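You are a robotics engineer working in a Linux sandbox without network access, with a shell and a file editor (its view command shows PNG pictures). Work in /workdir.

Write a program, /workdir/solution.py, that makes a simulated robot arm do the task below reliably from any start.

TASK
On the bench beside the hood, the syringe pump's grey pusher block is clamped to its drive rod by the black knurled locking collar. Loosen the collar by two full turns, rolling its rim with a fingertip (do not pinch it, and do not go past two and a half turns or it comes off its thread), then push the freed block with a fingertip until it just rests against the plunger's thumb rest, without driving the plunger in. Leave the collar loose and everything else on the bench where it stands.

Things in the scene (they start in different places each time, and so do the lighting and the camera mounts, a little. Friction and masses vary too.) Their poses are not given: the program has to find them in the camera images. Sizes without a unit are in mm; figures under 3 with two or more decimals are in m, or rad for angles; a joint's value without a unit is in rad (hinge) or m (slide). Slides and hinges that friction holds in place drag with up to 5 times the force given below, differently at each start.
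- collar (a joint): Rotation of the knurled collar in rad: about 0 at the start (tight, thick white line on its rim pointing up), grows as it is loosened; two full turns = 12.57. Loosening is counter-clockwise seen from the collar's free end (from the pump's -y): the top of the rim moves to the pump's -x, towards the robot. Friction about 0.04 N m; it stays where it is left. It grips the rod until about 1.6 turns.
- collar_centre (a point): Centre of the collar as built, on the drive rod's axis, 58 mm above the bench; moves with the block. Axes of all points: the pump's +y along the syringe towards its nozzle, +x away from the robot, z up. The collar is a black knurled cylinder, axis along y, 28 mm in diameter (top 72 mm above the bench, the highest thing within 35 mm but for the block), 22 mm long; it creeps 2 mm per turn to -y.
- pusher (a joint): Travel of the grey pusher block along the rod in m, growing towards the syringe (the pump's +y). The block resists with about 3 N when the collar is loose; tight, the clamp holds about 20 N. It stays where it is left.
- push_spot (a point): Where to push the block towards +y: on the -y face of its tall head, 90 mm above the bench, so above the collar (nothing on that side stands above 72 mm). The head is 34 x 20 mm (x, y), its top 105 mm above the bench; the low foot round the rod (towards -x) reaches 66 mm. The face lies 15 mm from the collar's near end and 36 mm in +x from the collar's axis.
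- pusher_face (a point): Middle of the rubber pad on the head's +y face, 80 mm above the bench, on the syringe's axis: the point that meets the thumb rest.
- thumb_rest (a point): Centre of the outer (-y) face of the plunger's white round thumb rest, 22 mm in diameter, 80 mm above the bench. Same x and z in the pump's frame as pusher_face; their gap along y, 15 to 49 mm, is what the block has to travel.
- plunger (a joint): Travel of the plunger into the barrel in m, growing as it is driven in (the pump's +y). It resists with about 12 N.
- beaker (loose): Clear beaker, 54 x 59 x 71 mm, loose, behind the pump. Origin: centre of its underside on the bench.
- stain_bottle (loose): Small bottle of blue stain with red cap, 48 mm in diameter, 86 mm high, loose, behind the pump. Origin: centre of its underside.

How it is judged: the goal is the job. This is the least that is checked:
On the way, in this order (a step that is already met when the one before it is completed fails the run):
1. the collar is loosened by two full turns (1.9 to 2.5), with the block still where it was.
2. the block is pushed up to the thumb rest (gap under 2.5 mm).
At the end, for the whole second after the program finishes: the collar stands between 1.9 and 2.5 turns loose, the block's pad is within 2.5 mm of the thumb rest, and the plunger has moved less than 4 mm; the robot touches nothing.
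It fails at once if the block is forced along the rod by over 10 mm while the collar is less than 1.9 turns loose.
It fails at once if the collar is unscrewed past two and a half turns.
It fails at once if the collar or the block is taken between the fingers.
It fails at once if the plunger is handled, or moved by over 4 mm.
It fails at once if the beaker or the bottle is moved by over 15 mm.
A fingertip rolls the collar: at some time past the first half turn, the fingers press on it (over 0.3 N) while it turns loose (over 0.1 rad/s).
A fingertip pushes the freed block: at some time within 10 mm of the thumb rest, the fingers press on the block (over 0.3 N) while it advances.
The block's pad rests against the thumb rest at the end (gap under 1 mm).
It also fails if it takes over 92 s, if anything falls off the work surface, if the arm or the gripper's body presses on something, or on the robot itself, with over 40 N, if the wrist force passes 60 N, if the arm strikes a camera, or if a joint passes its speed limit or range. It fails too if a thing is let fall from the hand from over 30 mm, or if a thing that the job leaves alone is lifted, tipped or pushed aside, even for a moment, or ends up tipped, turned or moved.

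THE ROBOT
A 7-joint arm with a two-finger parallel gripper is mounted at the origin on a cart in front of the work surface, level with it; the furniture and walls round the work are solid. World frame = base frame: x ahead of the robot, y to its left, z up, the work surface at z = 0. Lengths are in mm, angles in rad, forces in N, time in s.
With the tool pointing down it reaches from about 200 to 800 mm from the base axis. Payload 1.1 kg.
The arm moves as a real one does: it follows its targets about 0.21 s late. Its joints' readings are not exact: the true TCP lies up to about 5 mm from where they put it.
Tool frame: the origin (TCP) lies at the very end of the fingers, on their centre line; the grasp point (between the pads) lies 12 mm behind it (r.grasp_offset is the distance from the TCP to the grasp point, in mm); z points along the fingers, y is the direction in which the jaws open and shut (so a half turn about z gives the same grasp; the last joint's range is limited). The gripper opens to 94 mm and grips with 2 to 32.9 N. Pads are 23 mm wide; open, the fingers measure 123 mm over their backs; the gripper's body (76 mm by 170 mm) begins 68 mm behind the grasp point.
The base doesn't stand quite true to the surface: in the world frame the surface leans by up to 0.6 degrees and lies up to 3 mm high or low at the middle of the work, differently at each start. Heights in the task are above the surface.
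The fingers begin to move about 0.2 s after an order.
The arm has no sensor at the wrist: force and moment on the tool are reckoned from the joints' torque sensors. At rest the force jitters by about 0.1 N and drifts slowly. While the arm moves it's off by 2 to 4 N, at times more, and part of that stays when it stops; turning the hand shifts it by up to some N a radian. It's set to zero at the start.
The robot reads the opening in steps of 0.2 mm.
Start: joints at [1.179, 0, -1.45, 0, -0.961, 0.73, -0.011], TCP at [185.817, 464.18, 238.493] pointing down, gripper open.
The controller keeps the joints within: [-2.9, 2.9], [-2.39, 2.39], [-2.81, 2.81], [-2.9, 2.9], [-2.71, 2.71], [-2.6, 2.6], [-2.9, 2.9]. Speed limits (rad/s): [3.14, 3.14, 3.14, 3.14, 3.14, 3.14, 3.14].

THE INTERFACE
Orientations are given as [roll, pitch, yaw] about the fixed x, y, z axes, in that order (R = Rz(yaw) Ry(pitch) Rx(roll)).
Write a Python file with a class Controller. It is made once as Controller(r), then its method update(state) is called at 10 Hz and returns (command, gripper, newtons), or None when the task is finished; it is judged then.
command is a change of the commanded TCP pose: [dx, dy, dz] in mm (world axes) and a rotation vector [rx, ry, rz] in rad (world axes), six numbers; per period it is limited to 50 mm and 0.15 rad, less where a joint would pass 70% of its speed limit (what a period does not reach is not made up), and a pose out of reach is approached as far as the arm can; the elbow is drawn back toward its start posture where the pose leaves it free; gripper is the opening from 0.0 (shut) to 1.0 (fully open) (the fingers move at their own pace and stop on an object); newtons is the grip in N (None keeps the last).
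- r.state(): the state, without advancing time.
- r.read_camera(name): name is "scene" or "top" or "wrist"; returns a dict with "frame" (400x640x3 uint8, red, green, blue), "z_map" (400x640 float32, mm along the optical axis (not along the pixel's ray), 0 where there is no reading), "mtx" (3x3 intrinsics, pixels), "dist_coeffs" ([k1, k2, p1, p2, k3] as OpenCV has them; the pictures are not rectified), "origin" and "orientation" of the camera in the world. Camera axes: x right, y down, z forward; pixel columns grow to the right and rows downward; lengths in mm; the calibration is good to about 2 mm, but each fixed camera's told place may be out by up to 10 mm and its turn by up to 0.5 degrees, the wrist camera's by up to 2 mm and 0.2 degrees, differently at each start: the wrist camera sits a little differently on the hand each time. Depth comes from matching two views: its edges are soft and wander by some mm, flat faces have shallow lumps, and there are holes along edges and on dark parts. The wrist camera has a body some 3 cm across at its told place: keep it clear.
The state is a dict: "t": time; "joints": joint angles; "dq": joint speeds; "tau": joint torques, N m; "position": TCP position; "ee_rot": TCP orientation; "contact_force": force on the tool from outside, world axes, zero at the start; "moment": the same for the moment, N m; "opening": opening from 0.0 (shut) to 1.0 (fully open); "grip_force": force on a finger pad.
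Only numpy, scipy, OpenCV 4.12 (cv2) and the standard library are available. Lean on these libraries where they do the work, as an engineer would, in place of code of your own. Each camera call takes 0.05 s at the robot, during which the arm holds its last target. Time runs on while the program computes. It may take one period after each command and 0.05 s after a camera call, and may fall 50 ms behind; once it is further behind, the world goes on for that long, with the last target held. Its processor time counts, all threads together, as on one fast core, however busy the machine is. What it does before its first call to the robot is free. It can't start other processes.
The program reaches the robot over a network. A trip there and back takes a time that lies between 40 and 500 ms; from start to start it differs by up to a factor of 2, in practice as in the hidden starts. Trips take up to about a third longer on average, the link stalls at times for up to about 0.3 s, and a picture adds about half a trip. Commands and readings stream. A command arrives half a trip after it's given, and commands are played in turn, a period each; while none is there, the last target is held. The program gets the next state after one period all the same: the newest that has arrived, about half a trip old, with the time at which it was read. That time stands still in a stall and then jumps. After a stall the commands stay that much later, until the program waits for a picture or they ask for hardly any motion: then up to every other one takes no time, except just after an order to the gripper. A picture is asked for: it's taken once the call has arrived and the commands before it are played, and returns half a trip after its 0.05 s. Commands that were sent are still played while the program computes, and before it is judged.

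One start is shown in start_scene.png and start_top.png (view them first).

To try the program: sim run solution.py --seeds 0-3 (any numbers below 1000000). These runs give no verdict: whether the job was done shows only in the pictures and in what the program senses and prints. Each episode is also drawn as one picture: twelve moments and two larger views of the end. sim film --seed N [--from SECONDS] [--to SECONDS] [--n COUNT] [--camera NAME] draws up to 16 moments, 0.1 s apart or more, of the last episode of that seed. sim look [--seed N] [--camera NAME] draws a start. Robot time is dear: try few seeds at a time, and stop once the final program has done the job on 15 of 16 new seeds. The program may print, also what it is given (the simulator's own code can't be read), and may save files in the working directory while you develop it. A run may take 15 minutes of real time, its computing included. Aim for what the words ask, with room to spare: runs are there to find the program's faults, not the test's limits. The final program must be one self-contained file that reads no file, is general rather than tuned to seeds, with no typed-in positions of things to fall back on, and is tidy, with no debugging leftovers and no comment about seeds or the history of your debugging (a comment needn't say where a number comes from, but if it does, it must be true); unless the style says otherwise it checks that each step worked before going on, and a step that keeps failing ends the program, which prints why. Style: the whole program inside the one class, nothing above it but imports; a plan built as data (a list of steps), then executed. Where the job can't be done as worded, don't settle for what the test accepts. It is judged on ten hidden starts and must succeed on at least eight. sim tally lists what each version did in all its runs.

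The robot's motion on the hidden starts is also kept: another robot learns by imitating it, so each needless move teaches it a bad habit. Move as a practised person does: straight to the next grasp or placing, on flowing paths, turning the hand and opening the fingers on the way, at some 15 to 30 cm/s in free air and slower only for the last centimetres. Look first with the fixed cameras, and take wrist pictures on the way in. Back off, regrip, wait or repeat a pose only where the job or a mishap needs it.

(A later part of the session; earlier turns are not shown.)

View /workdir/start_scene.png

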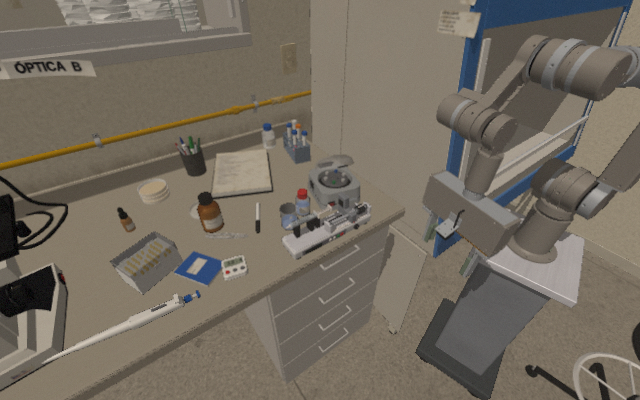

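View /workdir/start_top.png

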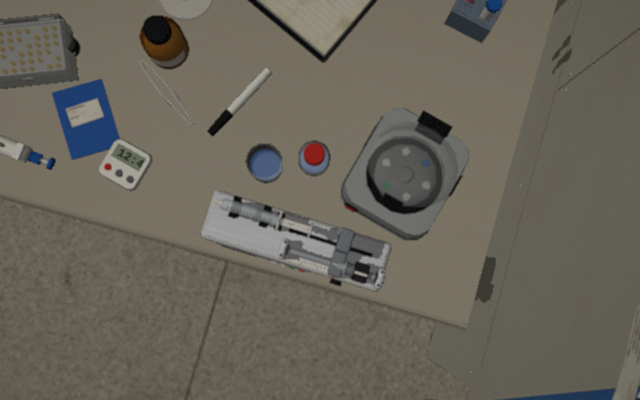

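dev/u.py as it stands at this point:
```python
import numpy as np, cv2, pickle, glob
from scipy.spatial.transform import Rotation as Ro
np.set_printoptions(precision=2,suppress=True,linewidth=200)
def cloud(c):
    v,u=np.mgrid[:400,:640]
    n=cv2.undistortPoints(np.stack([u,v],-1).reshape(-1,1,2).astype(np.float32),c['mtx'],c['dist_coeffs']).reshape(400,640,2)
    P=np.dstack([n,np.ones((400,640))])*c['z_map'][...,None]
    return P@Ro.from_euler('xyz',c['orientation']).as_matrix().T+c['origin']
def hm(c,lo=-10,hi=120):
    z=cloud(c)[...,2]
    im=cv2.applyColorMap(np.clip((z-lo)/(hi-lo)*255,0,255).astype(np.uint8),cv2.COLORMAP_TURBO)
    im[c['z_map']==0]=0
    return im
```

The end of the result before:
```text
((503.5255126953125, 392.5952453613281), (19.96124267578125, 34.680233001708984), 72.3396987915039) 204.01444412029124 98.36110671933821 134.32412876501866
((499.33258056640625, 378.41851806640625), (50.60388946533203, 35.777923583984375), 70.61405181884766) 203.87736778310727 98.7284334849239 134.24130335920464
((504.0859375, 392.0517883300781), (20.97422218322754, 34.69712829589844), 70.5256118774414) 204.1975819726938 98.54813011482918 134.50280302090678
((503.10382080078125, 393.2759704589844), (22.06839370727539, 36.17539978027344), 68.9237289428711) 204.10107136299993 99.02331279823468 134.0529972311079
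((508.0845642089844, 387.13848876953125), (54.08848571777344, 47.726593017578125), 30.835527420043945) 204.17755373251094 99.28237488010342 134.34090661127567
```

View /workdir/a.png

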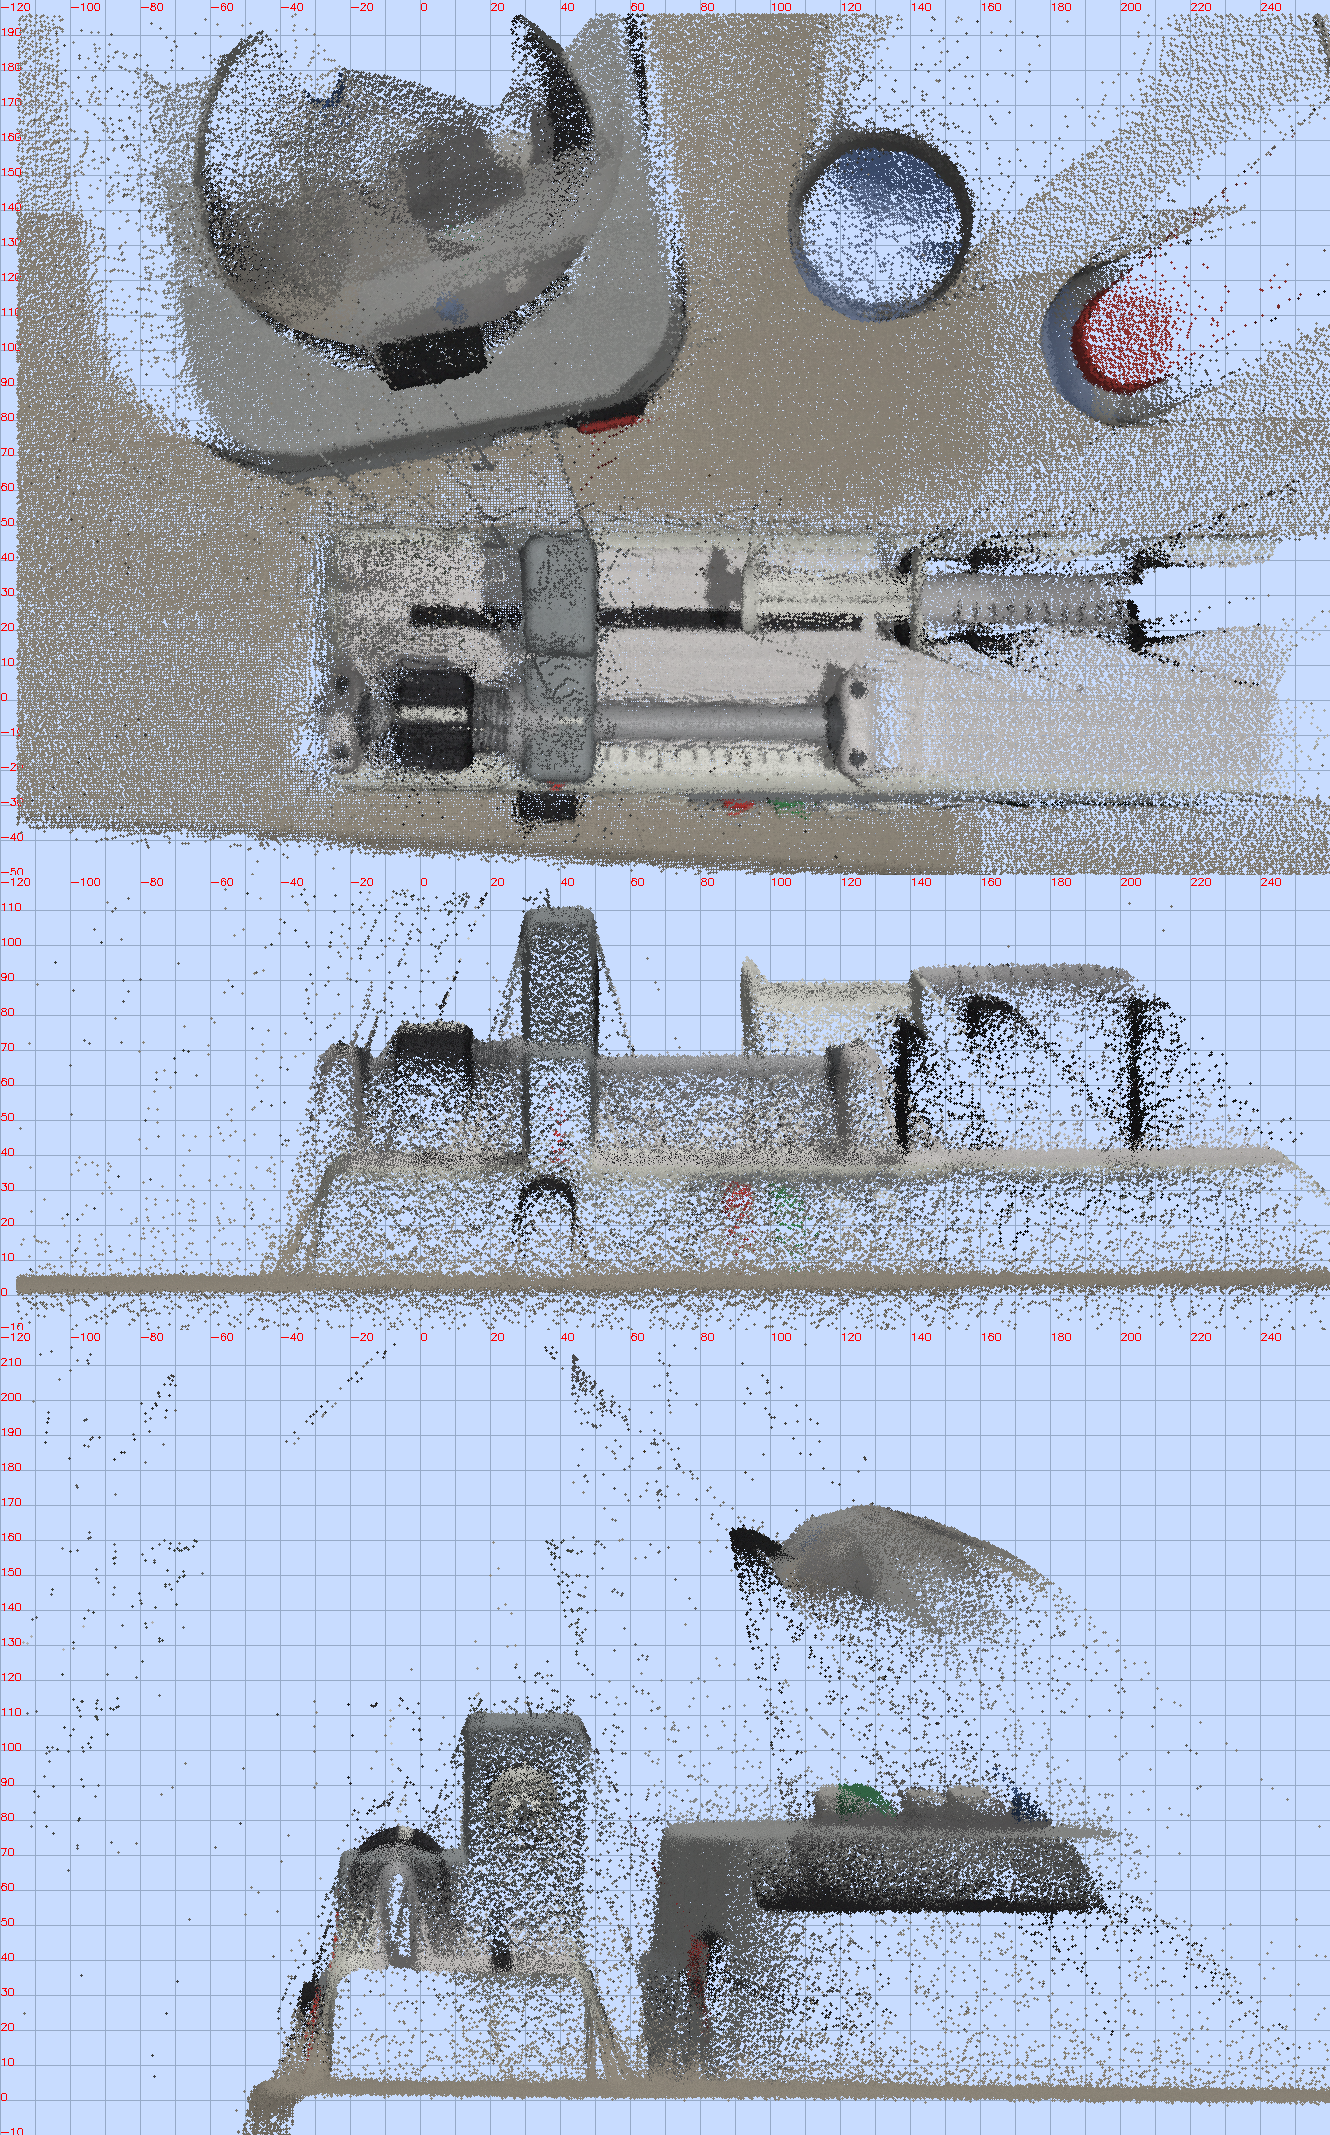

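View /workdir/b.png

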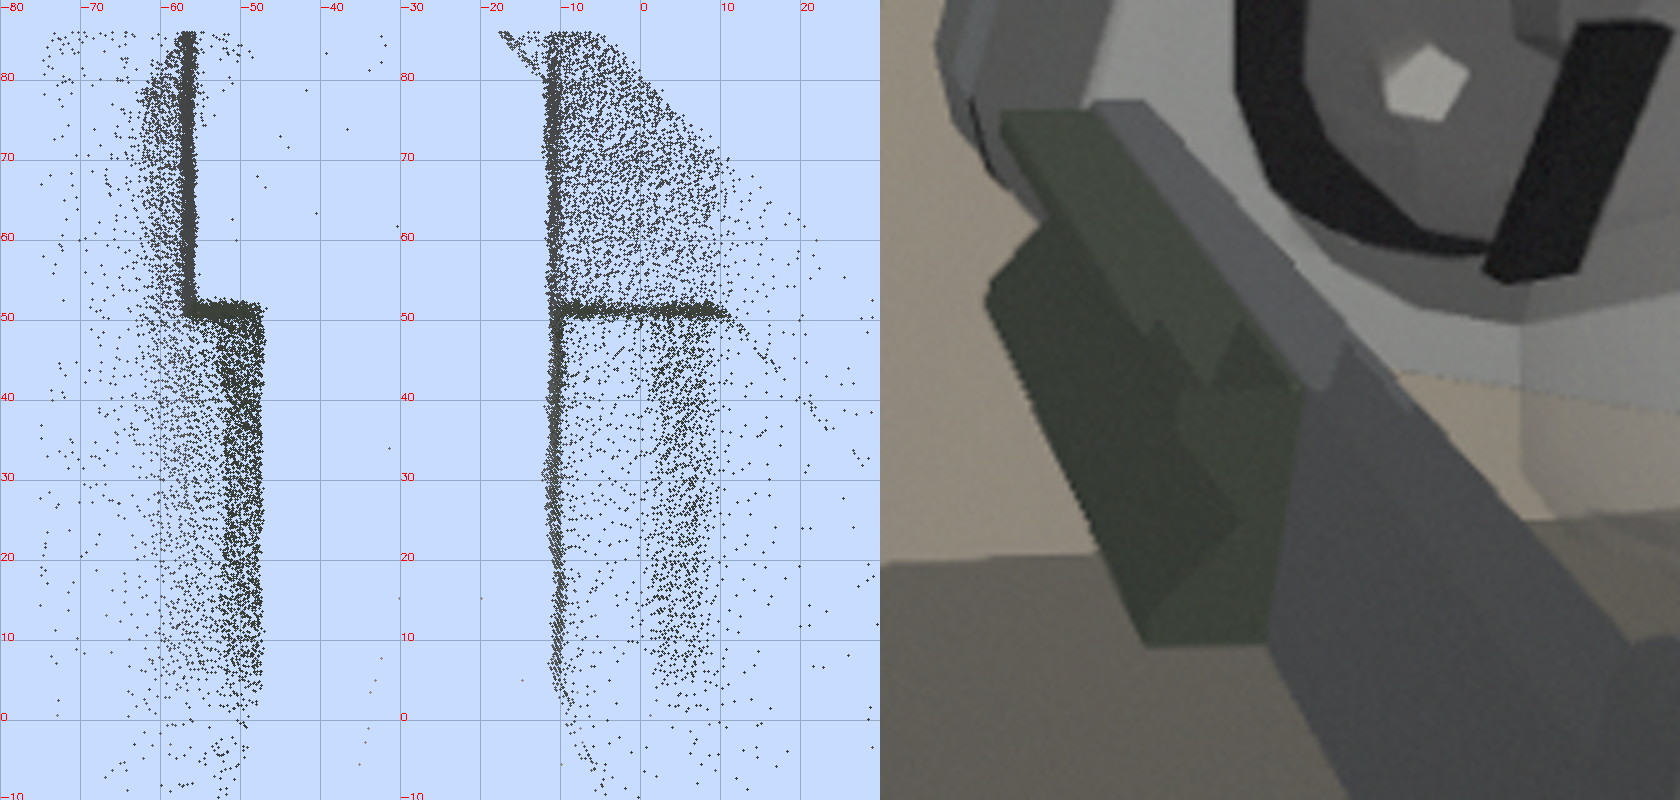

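```bash
cd /workdir/dev; cat > exp1.py <<'E'
import numpy as np, pickle
from scipy.spatial.transform import Rotation as Ro
class Controller:
    def __init__(s, r):
        s.r=r; s.g=s.run(); s.grip=1.0; s.log=[]; s.pics=[]; s.p=None
    def update(s, st):
        s.st=st
        if s.p is None: s.p=st['position'].copy(); s.R=Ro.from_euler('xyz',st['ee_rot'])
        s.log.append((st,s.p.copy()))
        c=next(s.g,None)
        if c is None: pickle.dump((s.log,s.pics),open('/workdir/data/exp1.pkl','wb'))
        return c
    def go(s,f,T,wait=5,smooth=True):
        yaw=-0.31; p=Ro.from_euler('z',yaw).apply(np.array(f)+[0,-54,0])+[458.4,369.2,157.1]
        n=int(round(T*10)); p0=s.p.copy(); R0=s.R; rv=(Ro.from_euler('xyz',[np.pi,0,yaw])*R0.inv()).as_rotvec()
        for i in range(1,n+1+wait):
            u=min(i/n,1); u=u*u*(3-2*u) if smooth else u; q=p0+(np.array(p)-p0)*u; R=Ro.from_rotvec(rv*u)*R0
            c=np.r_[q-s.p,(R*s.R.inv()).as_rotvec()]; s.p=q; s.R=R
            yield c,s.grip,32
    def pic(s):
        s.pics.append((s.r.read_camera('wrist'),s.st))
    def run(s):
        yield from s.go([22,-2,62],2.2); s.pic()
        yield from s.go([10,-2,19],1); s.pic()
        f0=s.st['contact_force']; z=19
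        while (s.st['contact_force']-f0)[2]<16 and z>6:
            z-=.2; yield from s.go([10,-2,z],.1,0)
        yield from s.go([10,-2,z],.1,10)
        for k in range(5):
            yield from s.go([-10,-2,z],1.4,3,False); s.pic()
            yield from s.go([-10,-2,19],.3,0)
            yield from s.go([22,-2,19],.6,3); s.pic()
            yield from s.go([10,-2,19],.4,0)
            if k<4: yield from s.go([10,-2,z],.6,3)
E
cd ..; sim run dev/exp1.py --seeds 0; cd dev; cat > v.py <<'E'
from u import *
log,pics=pickle.load(open('../data/exp1.pkl','rb'))
R=Ro.from_euler('z',-.31).as_matrix();f=lambda p:(p-[458.4,369.2,157.1])@R+[0,54,0]
for st,p in log[36:175]: 
    tip=st['position']+Ro.from_euler('xyz',st['ee_rot']).apply([0,-54,0])
    print('%.2f'%st['t'],f(p),f(tip)-[0,54,0],st['contact_force']@R,st['moment']@R,round(st['opening'],3))
ims=[cv2.resize(w['frame'][170:330,350:510,::-1],None,fx=3,fy=3,interpolation=cv2.INTER_CUBIC) for w,st in pics]
cv2.imwrite('../a.png',np.vstack([np.hstack(ims[i:i+4]) for i in (0,4,8)]))
cv2.imwrite('../b.png',np.hstack([pics[0][0]['frame'][...,::-1],hm(pics[0][0],90,240)]))
E
python3 v.py
```

View /workdir/a.png

View /workdir/b.png

```text
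seed 0: ran (34.25 s)
  peaks (forces smoothed over 0.04 s; joint_speed as a share of its limit): {'wrist_N': 32.8, 'joint_speed': 0.48}
seed 0 drawn, picture: /workdir/pics/film_6_0.png
1 run
3.73 [10.34 -2.   20.2 ] [14.76 -2.87 29.01] [-7.75 -8.27 -2.28] [-1.47  1.35  0.24] 1.0
3.83 [10. -2. 19.] [12.56 -2.35 24.82] [-7.38 -9.29 -1.08] [-1.61  1.25  0.21] 1.0
3.93 [10. -2. 19.] [11.15 -1.95 22.12] [-8.21 -9.   -0.94] [-1.56  1.39  0.26] 1.0
4.03 [10. -2. 19.] [10.38 -1.71 20.64] [-8.44 -8.49 -0.55] [-1.47  1.42  0.27] 1.0
4.13 [10. -2. 19.] [10.15 -1.57 20.14] [-8.03 -8.57 -0.48] [-1.47  1.38  0.26] 1.0
4.22 [10. -2. 19.] [10.12 -1.52 20.04] [-8.04 -8.24 -0.52] [-1.41  1.38  0.26] 1.0
4.33 [10. -2. 19.] [10.11 -1.49 20.  ] [-8.11 -8.28 -0.8 ] [-1.43  1.39  0.25] 1.0
4.55 [10.  -2.  18.8] [10.06 -1.52 19.85] [-8.07 -8.29 -0.63] [-1.46  1.38  0.26] 1.0
4.65 [10.  -2.  18.6] [10.09 -1.52 19.85] [-8.12 -8.31 -0.73] [-1.46  1.38  0.26] 1.0
4.73 [10.  -2.  18.4] [10.07 -1.56 19.74] [-8.12 -8.38 -0.68] [-1.44  1.39  0.26] 1.0
4.84 [10.  -2.  18.2] [10.02 -1.59 19.58] [-8.18 -8.29 -0.65] [-1.46  1.39  0.25] 1.0
4.95 [10. -2. 18.] [ 9.98 -1.6  19.44] [-8.2  -8.25 -0.96] [-1.46  1.4   0.25] 1.0
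5.05 [10.  -2.  17.8] [ 9.98 -1.64 19.29] [-8.31 -8.43 -0.8 ] [-1.45  1.4   0.25] 1.0
5.15 [10.  -2.  17.6] [ 9.97 -1.65 19.13] [-8.38 -8.57 -0.85] [-1.49  1.43  0.26] 1.0
5.24 [10.  -2.  17.4] [10.1  -1.5  19.07] [-8.35 -8.65 -0.61] [-1.5   1.41  0.26] 1.0
5.35 [10.  -2.  17.2] [10.17 -1.41 18.92] [-8.47 -8.43 -0.69] [-1.49  1.45  0.26] 1.0
5.44 [10. -2. 17.] [10.14 -1.45 18.78] [-8.5  -8.77 -0.64] [-1.51  1.43  0.25] 1.0
5.55 [10.  -2.  16.8] [10.11 -1.48 18.6 ] [-8.29 -8.71 -0.68] [-1.5   1.44  0.26] 1.0
5.64 [10.  -2.  16.6] [10.08 -1.5  18.46] [-8.45 -8.68 -0.9 ] [-1.52  1.43  0.27] 1.0
5.74 [10.  -2.  16.4] [10.09 -1.55 18.3 ] [-8.15 -8.74 -0.75] [-1.51  1.41  0.26] 1.0
5.85 [10.  -2.  16.2] [10.04 -1.55 18.17] [-8.31 -8.56 -0.95] [-1.5   1.42  0.25] 1.0
5.95 [10. -2. 16.] [10.03 -1.6  17.99] [-8.06 -8.74 -0.98] [-1.53  1.39  0.25] 1.0
6.05 [10.  -2.  15.8] [10.06 -1.53 17.87] [-8.28 -8.63 -0.9 ] [-1.5   1.41  0.26] 1.0
6.14 [10.  -2.  15.6] [10.15 -1.45 17.78] [-8.22 -8.39 -1.18] [-1.49  1.41  0.26] 1.0
6.25 [10.  -2.  15.4] [10.2  -1.36 17.65] [-8.   -8.47 -1.29] [-1.49  1.37  0.25] 1.0
6.35 [10.  -2.  15.2] [10.19 -1.4  17.49] [-7.9  -8.22 -1.18] [-1.44  1.35  0.26] 1.0
6.44 [10. -2. 15.] [10.16 -1.43 17.33] [-7.91 -8.27 -1.19] [-1.47  1.34  0.25] 1.0
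6.54 [10.  -2.  14.8] [10.13 -1.48 17.16] [-7.92 -8.32 -1.08] [-1.47  1.35  0.23] 1.0
6.64 [10.  -2.  14.6] [10.08 -1.52 17.01] [-7.96 -8.29 -0.97] [-1.46  1.37  0.25] 1.0
6.75 [10.  -2.  14.4] [10.07 -1.54 16.83] [-8.   -7.96 -0.97] [-1.41  1.37  0.25] 1.0
6.85 [10.  -2.  14.2] [10.03 -1.56 16.68] [-8.13 -8.03 -1.23] [-1.42  1.41  0.26] 1.0
6.95 [10. -2. 14.] [10.18 -1.39 16.17] [-8.44 -8.11 -0.65] [-1.41  1.45  0.26] 1.0
7.05 [10.  -2.  13.8] [10.15 -1.41 15.34] [-8.44 -8.39 -1.18] [-1.47  1.46  0.27] 1.0
7.14 [10.  -2.  13.6] [10.11 -1.5  14.96] [-8.72 -8.01 -0.9 ] [-1.39  1.51  0.3 ] 1.0
7.25 [10.  -2.  13.4] [10.09 -1.55 14.7 ] [-8.5  -7.94 -1.24] [-1.39  1.45  0.26] 1.0
7.35 [10.  -2.  13.2] [10.05 -1.58 14.49] [-8.36 -7.95 -1.05] [-1.43  1.43  0.28] 1.0
7.45 [10. -2. 13.] [10.   -1.61 14.28] [-8.04 -8.28 -1.26] [-1.47  1.38  0.25] 1.0
7.55 [10.  -2.  12.8] [ 9.98 -1.65 14.08] [-8.03 -7.84 -1.1 ] [-1.38  1.37  0.26] 1.0
7.64 [10.  -2.  12.6] [ 9.96 -1.68 13.89] [-7.78 -7.59 -1.27] [-1.35  1.34  0.25] 1.0
7.74 [10.  -2.  12.4] [10.08 -1.53 13.74] [-7.84 -7.53 -1.27] [-1.35  1.34  0.26] 1.0
7.84 [10.  -2.  12.2] [10.08 -1.51 13.66] [-7.82 -7.73 -0.64] [-1.33  1.36  0.25] 1.0
7.95 [10. -2. 12.] [10.09 -1.5  13.58] [-7.89 -7.87 -0.04] [-1.33  1.37  0.28] 1.0
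8.04 [10.  -2.  11.8] [10.12 -1.48 13.54] [-8.05 -8.02  0.76] [-1.3   1.4   0.26] 1.0
8.15 [10.  -2.  11.6] [10.11 -1.44 13.46] [-8.14 -8.25  1.8 ] [-1.31  1.43  0.29] 1.0
8.25 [10.  -2.  11.4] [10.14 -1.41 13.39] [-8.37 -8.88  3.01] [-1.35  1.49  0.31] 1.0
8.34 [10.  -2.  11.2] [10.15 -1.41 13.33] [-8.66 -9.19  4.21] [-1.35  1.54  0.32] 1.0
8.44 [10. -2. 11.] [10.15 -1.39 13.25] [-8.92 -9.51  4.98] [-1.35  1.58  0.33] 1.0
8.54 [10.  -2.  10.8] [10.17 -1.38 13.22] [-8.83 -9.65  5.61] [-1.35  1.6   0.35] 1.0
8.65 [10.  -2.  10.6] [10.18 -1.36 13.21] [ -8.98 -10.06   6.24] [-1.36  1.63  0.35] 1.0
8.74 [10.  -2.  10.4] [10.2  -1.37 13.14] [ -9.19 -10.28   6.86] [-1.37  1.66  0.37] 1.0
8.84 [10.  -2.  10.2] [10.21 -1.34 13.1 ] [ -9.25 -10.41   7.53] [-1.35  1.69  0.35] 1.0
8.94 [10. -2. 10.] [10.2  -1.32 13.1 ] [ -9.37 -10.69   8.11] [-1.37  1.72  0.37] 1.0
9.04 [10.  -2.   9.8] [10.22 -1.31 13.06] [ -9.63 -11.05   8.8 ] [-1.42  1.76  0.38] 1.0
9.13 [10.  -2.   9.6] [10.24 -1.32 13.02] [ -9.8  -11.33   9.36] [-1.43  1.78  0.39] 1.0
9.23 [10.  -2.   9.4] [10.26 -1.29 12.98] [ -9.7  -11.76  10.04] [-1.46  1.77  0.39] 1.0
9.35 [10.  -2.   9.2] [10.32 -1.26 12.93] [ -9.35 -12.07  10.76] [-1.47  1.73  0.38] 1.0
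9.45 [10. -2.  9.] [10.35 -1.24 12.9 ] [ -9.43 -12.48  11.22] [-1.53  1.73  0.38] 1.0
9.55 [10.  -2.   8.8] [10.36 -1.19 12.86] [ -9.23 -12.89  11.82] [-1.58  1.7   0.37] 1.0
9.65 [10.  -2.   8.6] [10.41 -1.18 12.86] [ -9.18 -13.44  12.37] [-1.63  1.68  0.35] 1.0
9.75 [10.  -2.   8.4] [10.43 -1.18 12.81] [ -9.06 -13.87  12.74] [-1.68  1.65  0.35] 1.0
9.85 [10.  -2.   8.2] [10.5  -1.16 12.79] [ -8.75 -14.04  13.5 ] [-1.69  1.65  0.36] 1.0
9.93 [10. -2.  8.] [10.49 -1.13 12.72] [ -8.82 -14.54  13.97] [-1.75  1.62  0.34] 1.0
10.04 [10.  -2.   7.8] [10.53 -1.1  12.71] [ -8.78 -15.06  14.58] [-1.8   1.6   0.34] 1.0
10.14 [10.  -2.   7.6] [10.58 -1.1  12.63] [ -8.55 -15.17  15.23] [-1.81  1.57  0.34] 1.0
10.25 [10.  -2.   7.6] [10.61 -1.04 12.62] [ -8.32 -15.73  15.87] [-1.86  1.53  0.31] 1.0
10.35 [10.  -2.   7.6] [10.67 -1.03 12.59] [ -8.07 -16.17  16.34] [-1.9   1.49  0.29] 0.998
10.45 [10.  -2.   7.6] [10.67 -1.01 12.57] [ -8.05 -16.22  16.55] [-1.92  1.5   0.3 ] 0.998
10.54 [10.  -2.   7.6] [10.68 -0.99 12.57] [ -8.01 -16.27  16.7 ] [-1.92  1.49  0.31] 0.998
10.65 [10.  -2.   7.6] [10.68 -1.01 12.54] [ -7.98 -16.28  16.8 ] [-1.93  1.48  0.32] 0.998
10.75 [10.  -2.   7.6] [10.7  -1.01 12.54] [ -8.13 -16.31  16.75] [-1.93  1.48  0.31] 0.998
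10.84 [10.  -2.   7.6] [10.69 -1.   12.56] [ -7.95 -16.31  16.79] [-1.94  1.49  0.3 ] 0.998
10.94 [10.  -2.   7.6] [10.69 -1.   12.54] [ -7.95 -16.38  16.81] [-1.93  1.48  0.3 ] 0.998
11.04 [10.  -2.   7.6] [10.67 -1.   12.55] [ -8.05 -16.34  16.8 ] [-1.93  1.48  0.32] 0.998
11.15 [10.  -2.   7.6] [10.67 -1.01 12.54] [ -7.99 -16.35  16.67] [-1.94  1.49  0.3 ] 0.998
11.25 [10.  -2.   7.6] [10.69 -0.99 12.58] [ -7.99 -16.42  16.73] [-1.94  1.49  0.31] 0.998
11.34 [ 8.57 -2.    7.6 ] [10.67 -1.01 12.56] [ -8.03 -16.3   16.68] [-1.93  1.49  0.3 ] 0.998
11.44 [ 7.14 -2.    7.6 ] [10.67 -1.02 12.53] [ -8.03 -16.4   16.73] [-1.94  1.49  0.3 ] 0.998
11.54 [ 5.71 -2.    7.6 ] [10.71 -1.   12.46] [ -7.72 -16.43  18.33] [-1.85  1.43  0.3 ] 0.998
11.64 [ 4.29 -2.    7.6 ] [10.99 -0.78 12.6 ] [ -8.25 -18.49  26.09] [-1.8   1.58  0.33] 0.998
11.74 [ 2.86 -2.    7.6 ] [10.86 -0.59 12.5 ] [ -4.46 -22.22  29.86] [-2.3   0.93  0.14] 0.998
11.84 [ 1.43 -2.    7.6 ] [10.74 -0.59 12.55] [ -2.92 -21.87  27.74] [-2.33  0.6   0.04] 0.998
11.95 [-0.  -2.   7.6] [10.62 -0.63 12.61] [ -0.15 -21.26  26.61] [-2.29  0.07 -0.11] 0.998
12.05 [-1.43 -2.    7.6 ] [10.4  -0.63 12.67] [  0.92 -21.5   25.97] [-2.36 -0.15 -0.2 ] 0.998
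12.15 [-2.86 -2.    7.6 ] [ 9.08 -0.7  12.77] [  0.22 -22.41  27.12] [-2.47 -0.01 -0.14] 0.998
12.24 [-4.29 -2.    7.6 ] [ 7.49 -0.65 12.74] [ -2.24 -21.46  26.87] [-2.32  0.39 -0.02] 0.998
12.35 [-5.71 -2.    7.6 ] [ 5.7 -0.6 12.7] [ -3.22 -22.57  27.77] [-2.52  0.55  0.05] 0.998
12.45 [-7.14 -2.    7.6 ] [ 4.2  -0.6  12.62] [ -3.45 -22.68  27.5 ] [-2.55  0.56  0.03] 0.998
12.54 [-8.57 -2.    7.6 ] [ 3.11 -0.43 12.5 ] [ -1.91 -22.82  27.46] [-2.56  0.24 -0.1 ] 0.998
12.65 [-10.   -2.    7.6] [ 1.46 -0.54 12.52] [ -2.35 -22.    27.03] [-2.46  0.29 -0.07] 0.998
12.74 [-10.   -2.    7.6] [ 0.09 -0.56 12.49] [ -2.21 -22.08  27.15] [-2.47  0.23 -0.1 ] 0.998
12.83 [-10.   -2.    7.6] [-1.14 -0.57 12.47] [ -1.28 -22.14  27.12] [-2.47  0.01 -0.17] 0.998
12.95 [-10.   -2.    7.6] [-2.27 -0.59 12.48] [ -1.29 -22.94  27.13] [-2.6  -0.04 -0.2 ] 0.998
13.22 [-10.    -2.    10.56] [-2.83 -0.62 12.47] [ -1.08 -23.09  27.53] [-2.6  -0.1  -0.23] 0.998
13.32 [-10.    -2.    16.04] [-2.9  -0.65 12.48] [ -1.29 -22.7   26.68] [-2.57 -0.04 -0.22] 0.998
13.43 [-10.  -2.  19.] [-3.25 -0.77 12.62] [ -2.07 -20.02  23.25] [-2.28  0.1  -0.16] 0.998
13.53 [-7.63 -2.   19.  ] [-4.03 -0.96 12.78] [ -2.81 -15.49  19.25] [-1.65  0.28 -0.09] 0.998
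13.62 [-1.7 -2.  19. ] [-4.94 -1.23 13.19] [ -2.88 -11.54   9.3 ] [-1.48  0.32 -0.07] 1.0
13.73 [ 6. -2. 19.] [-5.69 -1.46 13.74] [-4.9  -7.46 -0.84] [-1.34  0.87  0.14] 1.0
13.82 [13.7 -2.  19. ] [-7.36 -1.02 14.62] [-6.49 -7.99 -1.33] [-1.41  1.07  0.19] 1.0
13.93 [19.63 -2.   19.  ] [-2.97 -0.03 16.58] [-8.5  -8.09 -0.4 ] [-1.38  1.45  0.29] 1.0
14.02 [22. -2. 19.] [ 3.91 -0.92 17.59] [-8.71 -7.57 -1.01] [-1.31  1.47  0.29] 1.0
14.13 [22. -2. 19.] [13.3  -1.23 18.43] [-8.83 -7.72 -0.77] [-1.34  1.54  0.31] 1.0
14.22 [22. -2. 19.] [18.13 -1.51 18.85] [-9.05 -7.89 -0.17] [-1.35  1.55  0.32] 1.0
14.32 [22. -2. 19.] [20.55 -1.74 19.21] [-8.95 -8.35 -0.58] [-1.45  1.53  0.3 ] 1.0
14.54 [20.12 -2.   19.  ] [21.78 -1.68 19.79] [-8.82 -8.94 -0.5 ] [-1.54  1.51  0.28] 1.0
14.65 [16. -2. 19.] [21.84 -1.64 19.83] [-8.78 -8.97 -0.66] [-1.56  1.5   0.29] 1.0
14.75 [11.88 -2.   19.  ] [21.85 -1.64 19.84] [-8.83 -9.02 -0.75] [-1.56  1.49  0.28] 1.0
14.84 [10. -2. 19.] [22.   -1.73 19.84] [-8.68 -8.95 -0.48] [-1.52  1.47  0.28] 1.0
14.95 [10.   -2.   18.16] [19.6  -1.58 19.75] [-7.38 -8.49 -0.87] [-1.49  1.26  0.22] 1.0
15.05 [10.   -2.   16.04] [15.34 -1.76 19.72] [-7.59 -9.24 -0.13] [-1.57  1.28  0.2 ] 1.0
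15.15 [10.  -2.  13.3] [12.72 -1.55 19.3 ] [-8.42 -9.65 -0.04] [-1.64  1.39  0.24] 1.0
15.24 [10.   -2.   10.56] [11.41 -1.39 17.98] [-7.67 -9.52  0.52] [-1.62  1.31  0.22] 1.0
15.35 [10.   -2.    8.44] [10.39 -1.69 15.52] [-7.53 -9.82  0.03] [-1.66  1.29  0.21] 1.0
15.44 [10.  -2.   7.6] [ 9.86 -1.98 13.54] [ -7.78 -10.16   1.36] [-1.59  1.3   0.2 ] 1.0
15.55 [10.  -2.   7.6] [ 9.97 -1.81 13.07] [ -8.91 -13.     9.66] [-1.66  1.61  0.3 ] 1.0
15.64 [10.  -2.   7.6] [10.01 -1.77 12.87] [ -9.06 -13.86  13.01] [-1.64  1.67  0.33] 1.0
15.73 [10.  -2.   7.6] [10.06 -1.7  12.81] [ -8.85 -14.36  14.25] [-1.68  1.63  0.31] 1.0
15.85 [ 8.57 -2.    7.6 ] [10.11 -1.67 12.78] [ -8.97 -14.75  14.78] [-1.73  1.64  0.32] 1.0
15.95 [ 7.14 -2.    7.6 ] [10.13 -1.66 12.75] [ -8.77 -14.67  15.22] [-1.68  1.64  0.3 ] 1.0
16.04 [ 5.71 -2.    7.6 ] [10.06 -1.67 12.83] [ -7.16 -14.72  13.86] [-1.74  1.29  0.21] 1.0
16.15 [ 4.29 -2.    7.6 ] [ 9.76 -1.59 12.86] [ -3.52 -16.03  12.67] [-2.07  0.6  -0.  ] 1.0
16.25 [ 2.86 -2.    7.6 ] [ 9.26 -1.58 12.95] [ -2.3  -16.55  13.33] [-2.15  0.36 -0.07] 1.0
16.35 [ 1.43 -2.    7.6 ] [ 8.06 -1.62 13.08] [ -3.69 -17.68  14.11] [-2.33  0.59 -0.  ] 0.998
16.40 [-0.  -2.   7.6] [ 7.44 -1.43 12.9 ] [ -3.15 -17.21  13.21] [-2.28  0.48 -0.04] 1.0
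16.54 [-1.43 -2.    7.6 ] [ 5.48 -1.49 13.01] [ -2.67 -17.2   13.03] [-2.31  0.4  -0.03] 0.998
16.65 [-2.86 -2.    7.6 ] [ 4.02 -1.43 13.06] [ -3.52 -17.91  13.12] [-2.46  0.56  0.02] 0.998
16.75 [-4.29 -2.    7.6 ] [ 2.9  -1.49 13.07] [ -4.12 -17.51  12.77] [-2.4   0.64  0.04] 0.998
16.85 [-5.71 -2.    7.6 ] [ 1.45 -1.51 13.04] [ -3.78 -17.56  12.77] [-2.44  0.56 -0.02] 0.998
16.93 [-7.14 -2.    7.6 ] [ 0.28 -1.52 13.04] [ -2.74 -18.4   12.56] [-2.57  0.38 -0.06] 0.998
17.04 [-8.57 -2.    7.6 ] [-1.22 -1.53 13.02] [ -2.84 -18.55  13.36] [-2.55  0.34 -0.1 ] 0.998
17.14 [-10.   -2.    7.6] [-2.62 -1.56 13.03] [ -2.73 -18.34  13.63] [-2.52  0.3  -0.11] 0.998
17.25 [-10.   -2.    7.6] [-4.15 -1.61 13.03] [ -3.07 -18.94  13.22] [-2.64  0.31 -0.12] 0.998
17.35 [-10.   -2.    7.6] [-5.48 -1.67 13.03] [ -2.54 -19.24  13.16] [-2.69  0.25 -0.16] 0.998
17.45 [-10.   -2.    7.6] [-6.22 -1.68 13.04] [ -2.72 -20.11  13.13] [-2.84  0.26 -0.16] 0.998
17.68 [-10.    -2.    10.56] [-6.61 -1.69 13.04] [ -2.99 -20.55  12.53] [-2.92  0.31 -0.16] 0.998
17.78 [-10.    -2.    16.04] [-6.71 -1.74 13.06] [ -3.08 -19.62  11.55] [-2.81  0.34 -0.14] 0.998
17.88 [-10.  -2.  19.] [-7.03 -1.85 13.17] [ -3.37 -17.26   8.03] [-2.59  0.44 -0.11] 0.998
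17.98 [-7.63 -2.   19.  ] [-7.88 -2.1  13.43] [ -3.4  -12.72   4.23] [-1.95  0.46 -0.06] 1.0
18.07 [-1.7 -2.  19. ] [-9.47 -2.94 13.83] [-6.26 -8.87 -1.33] [-1.58  1.07  0.15] 1.0
```

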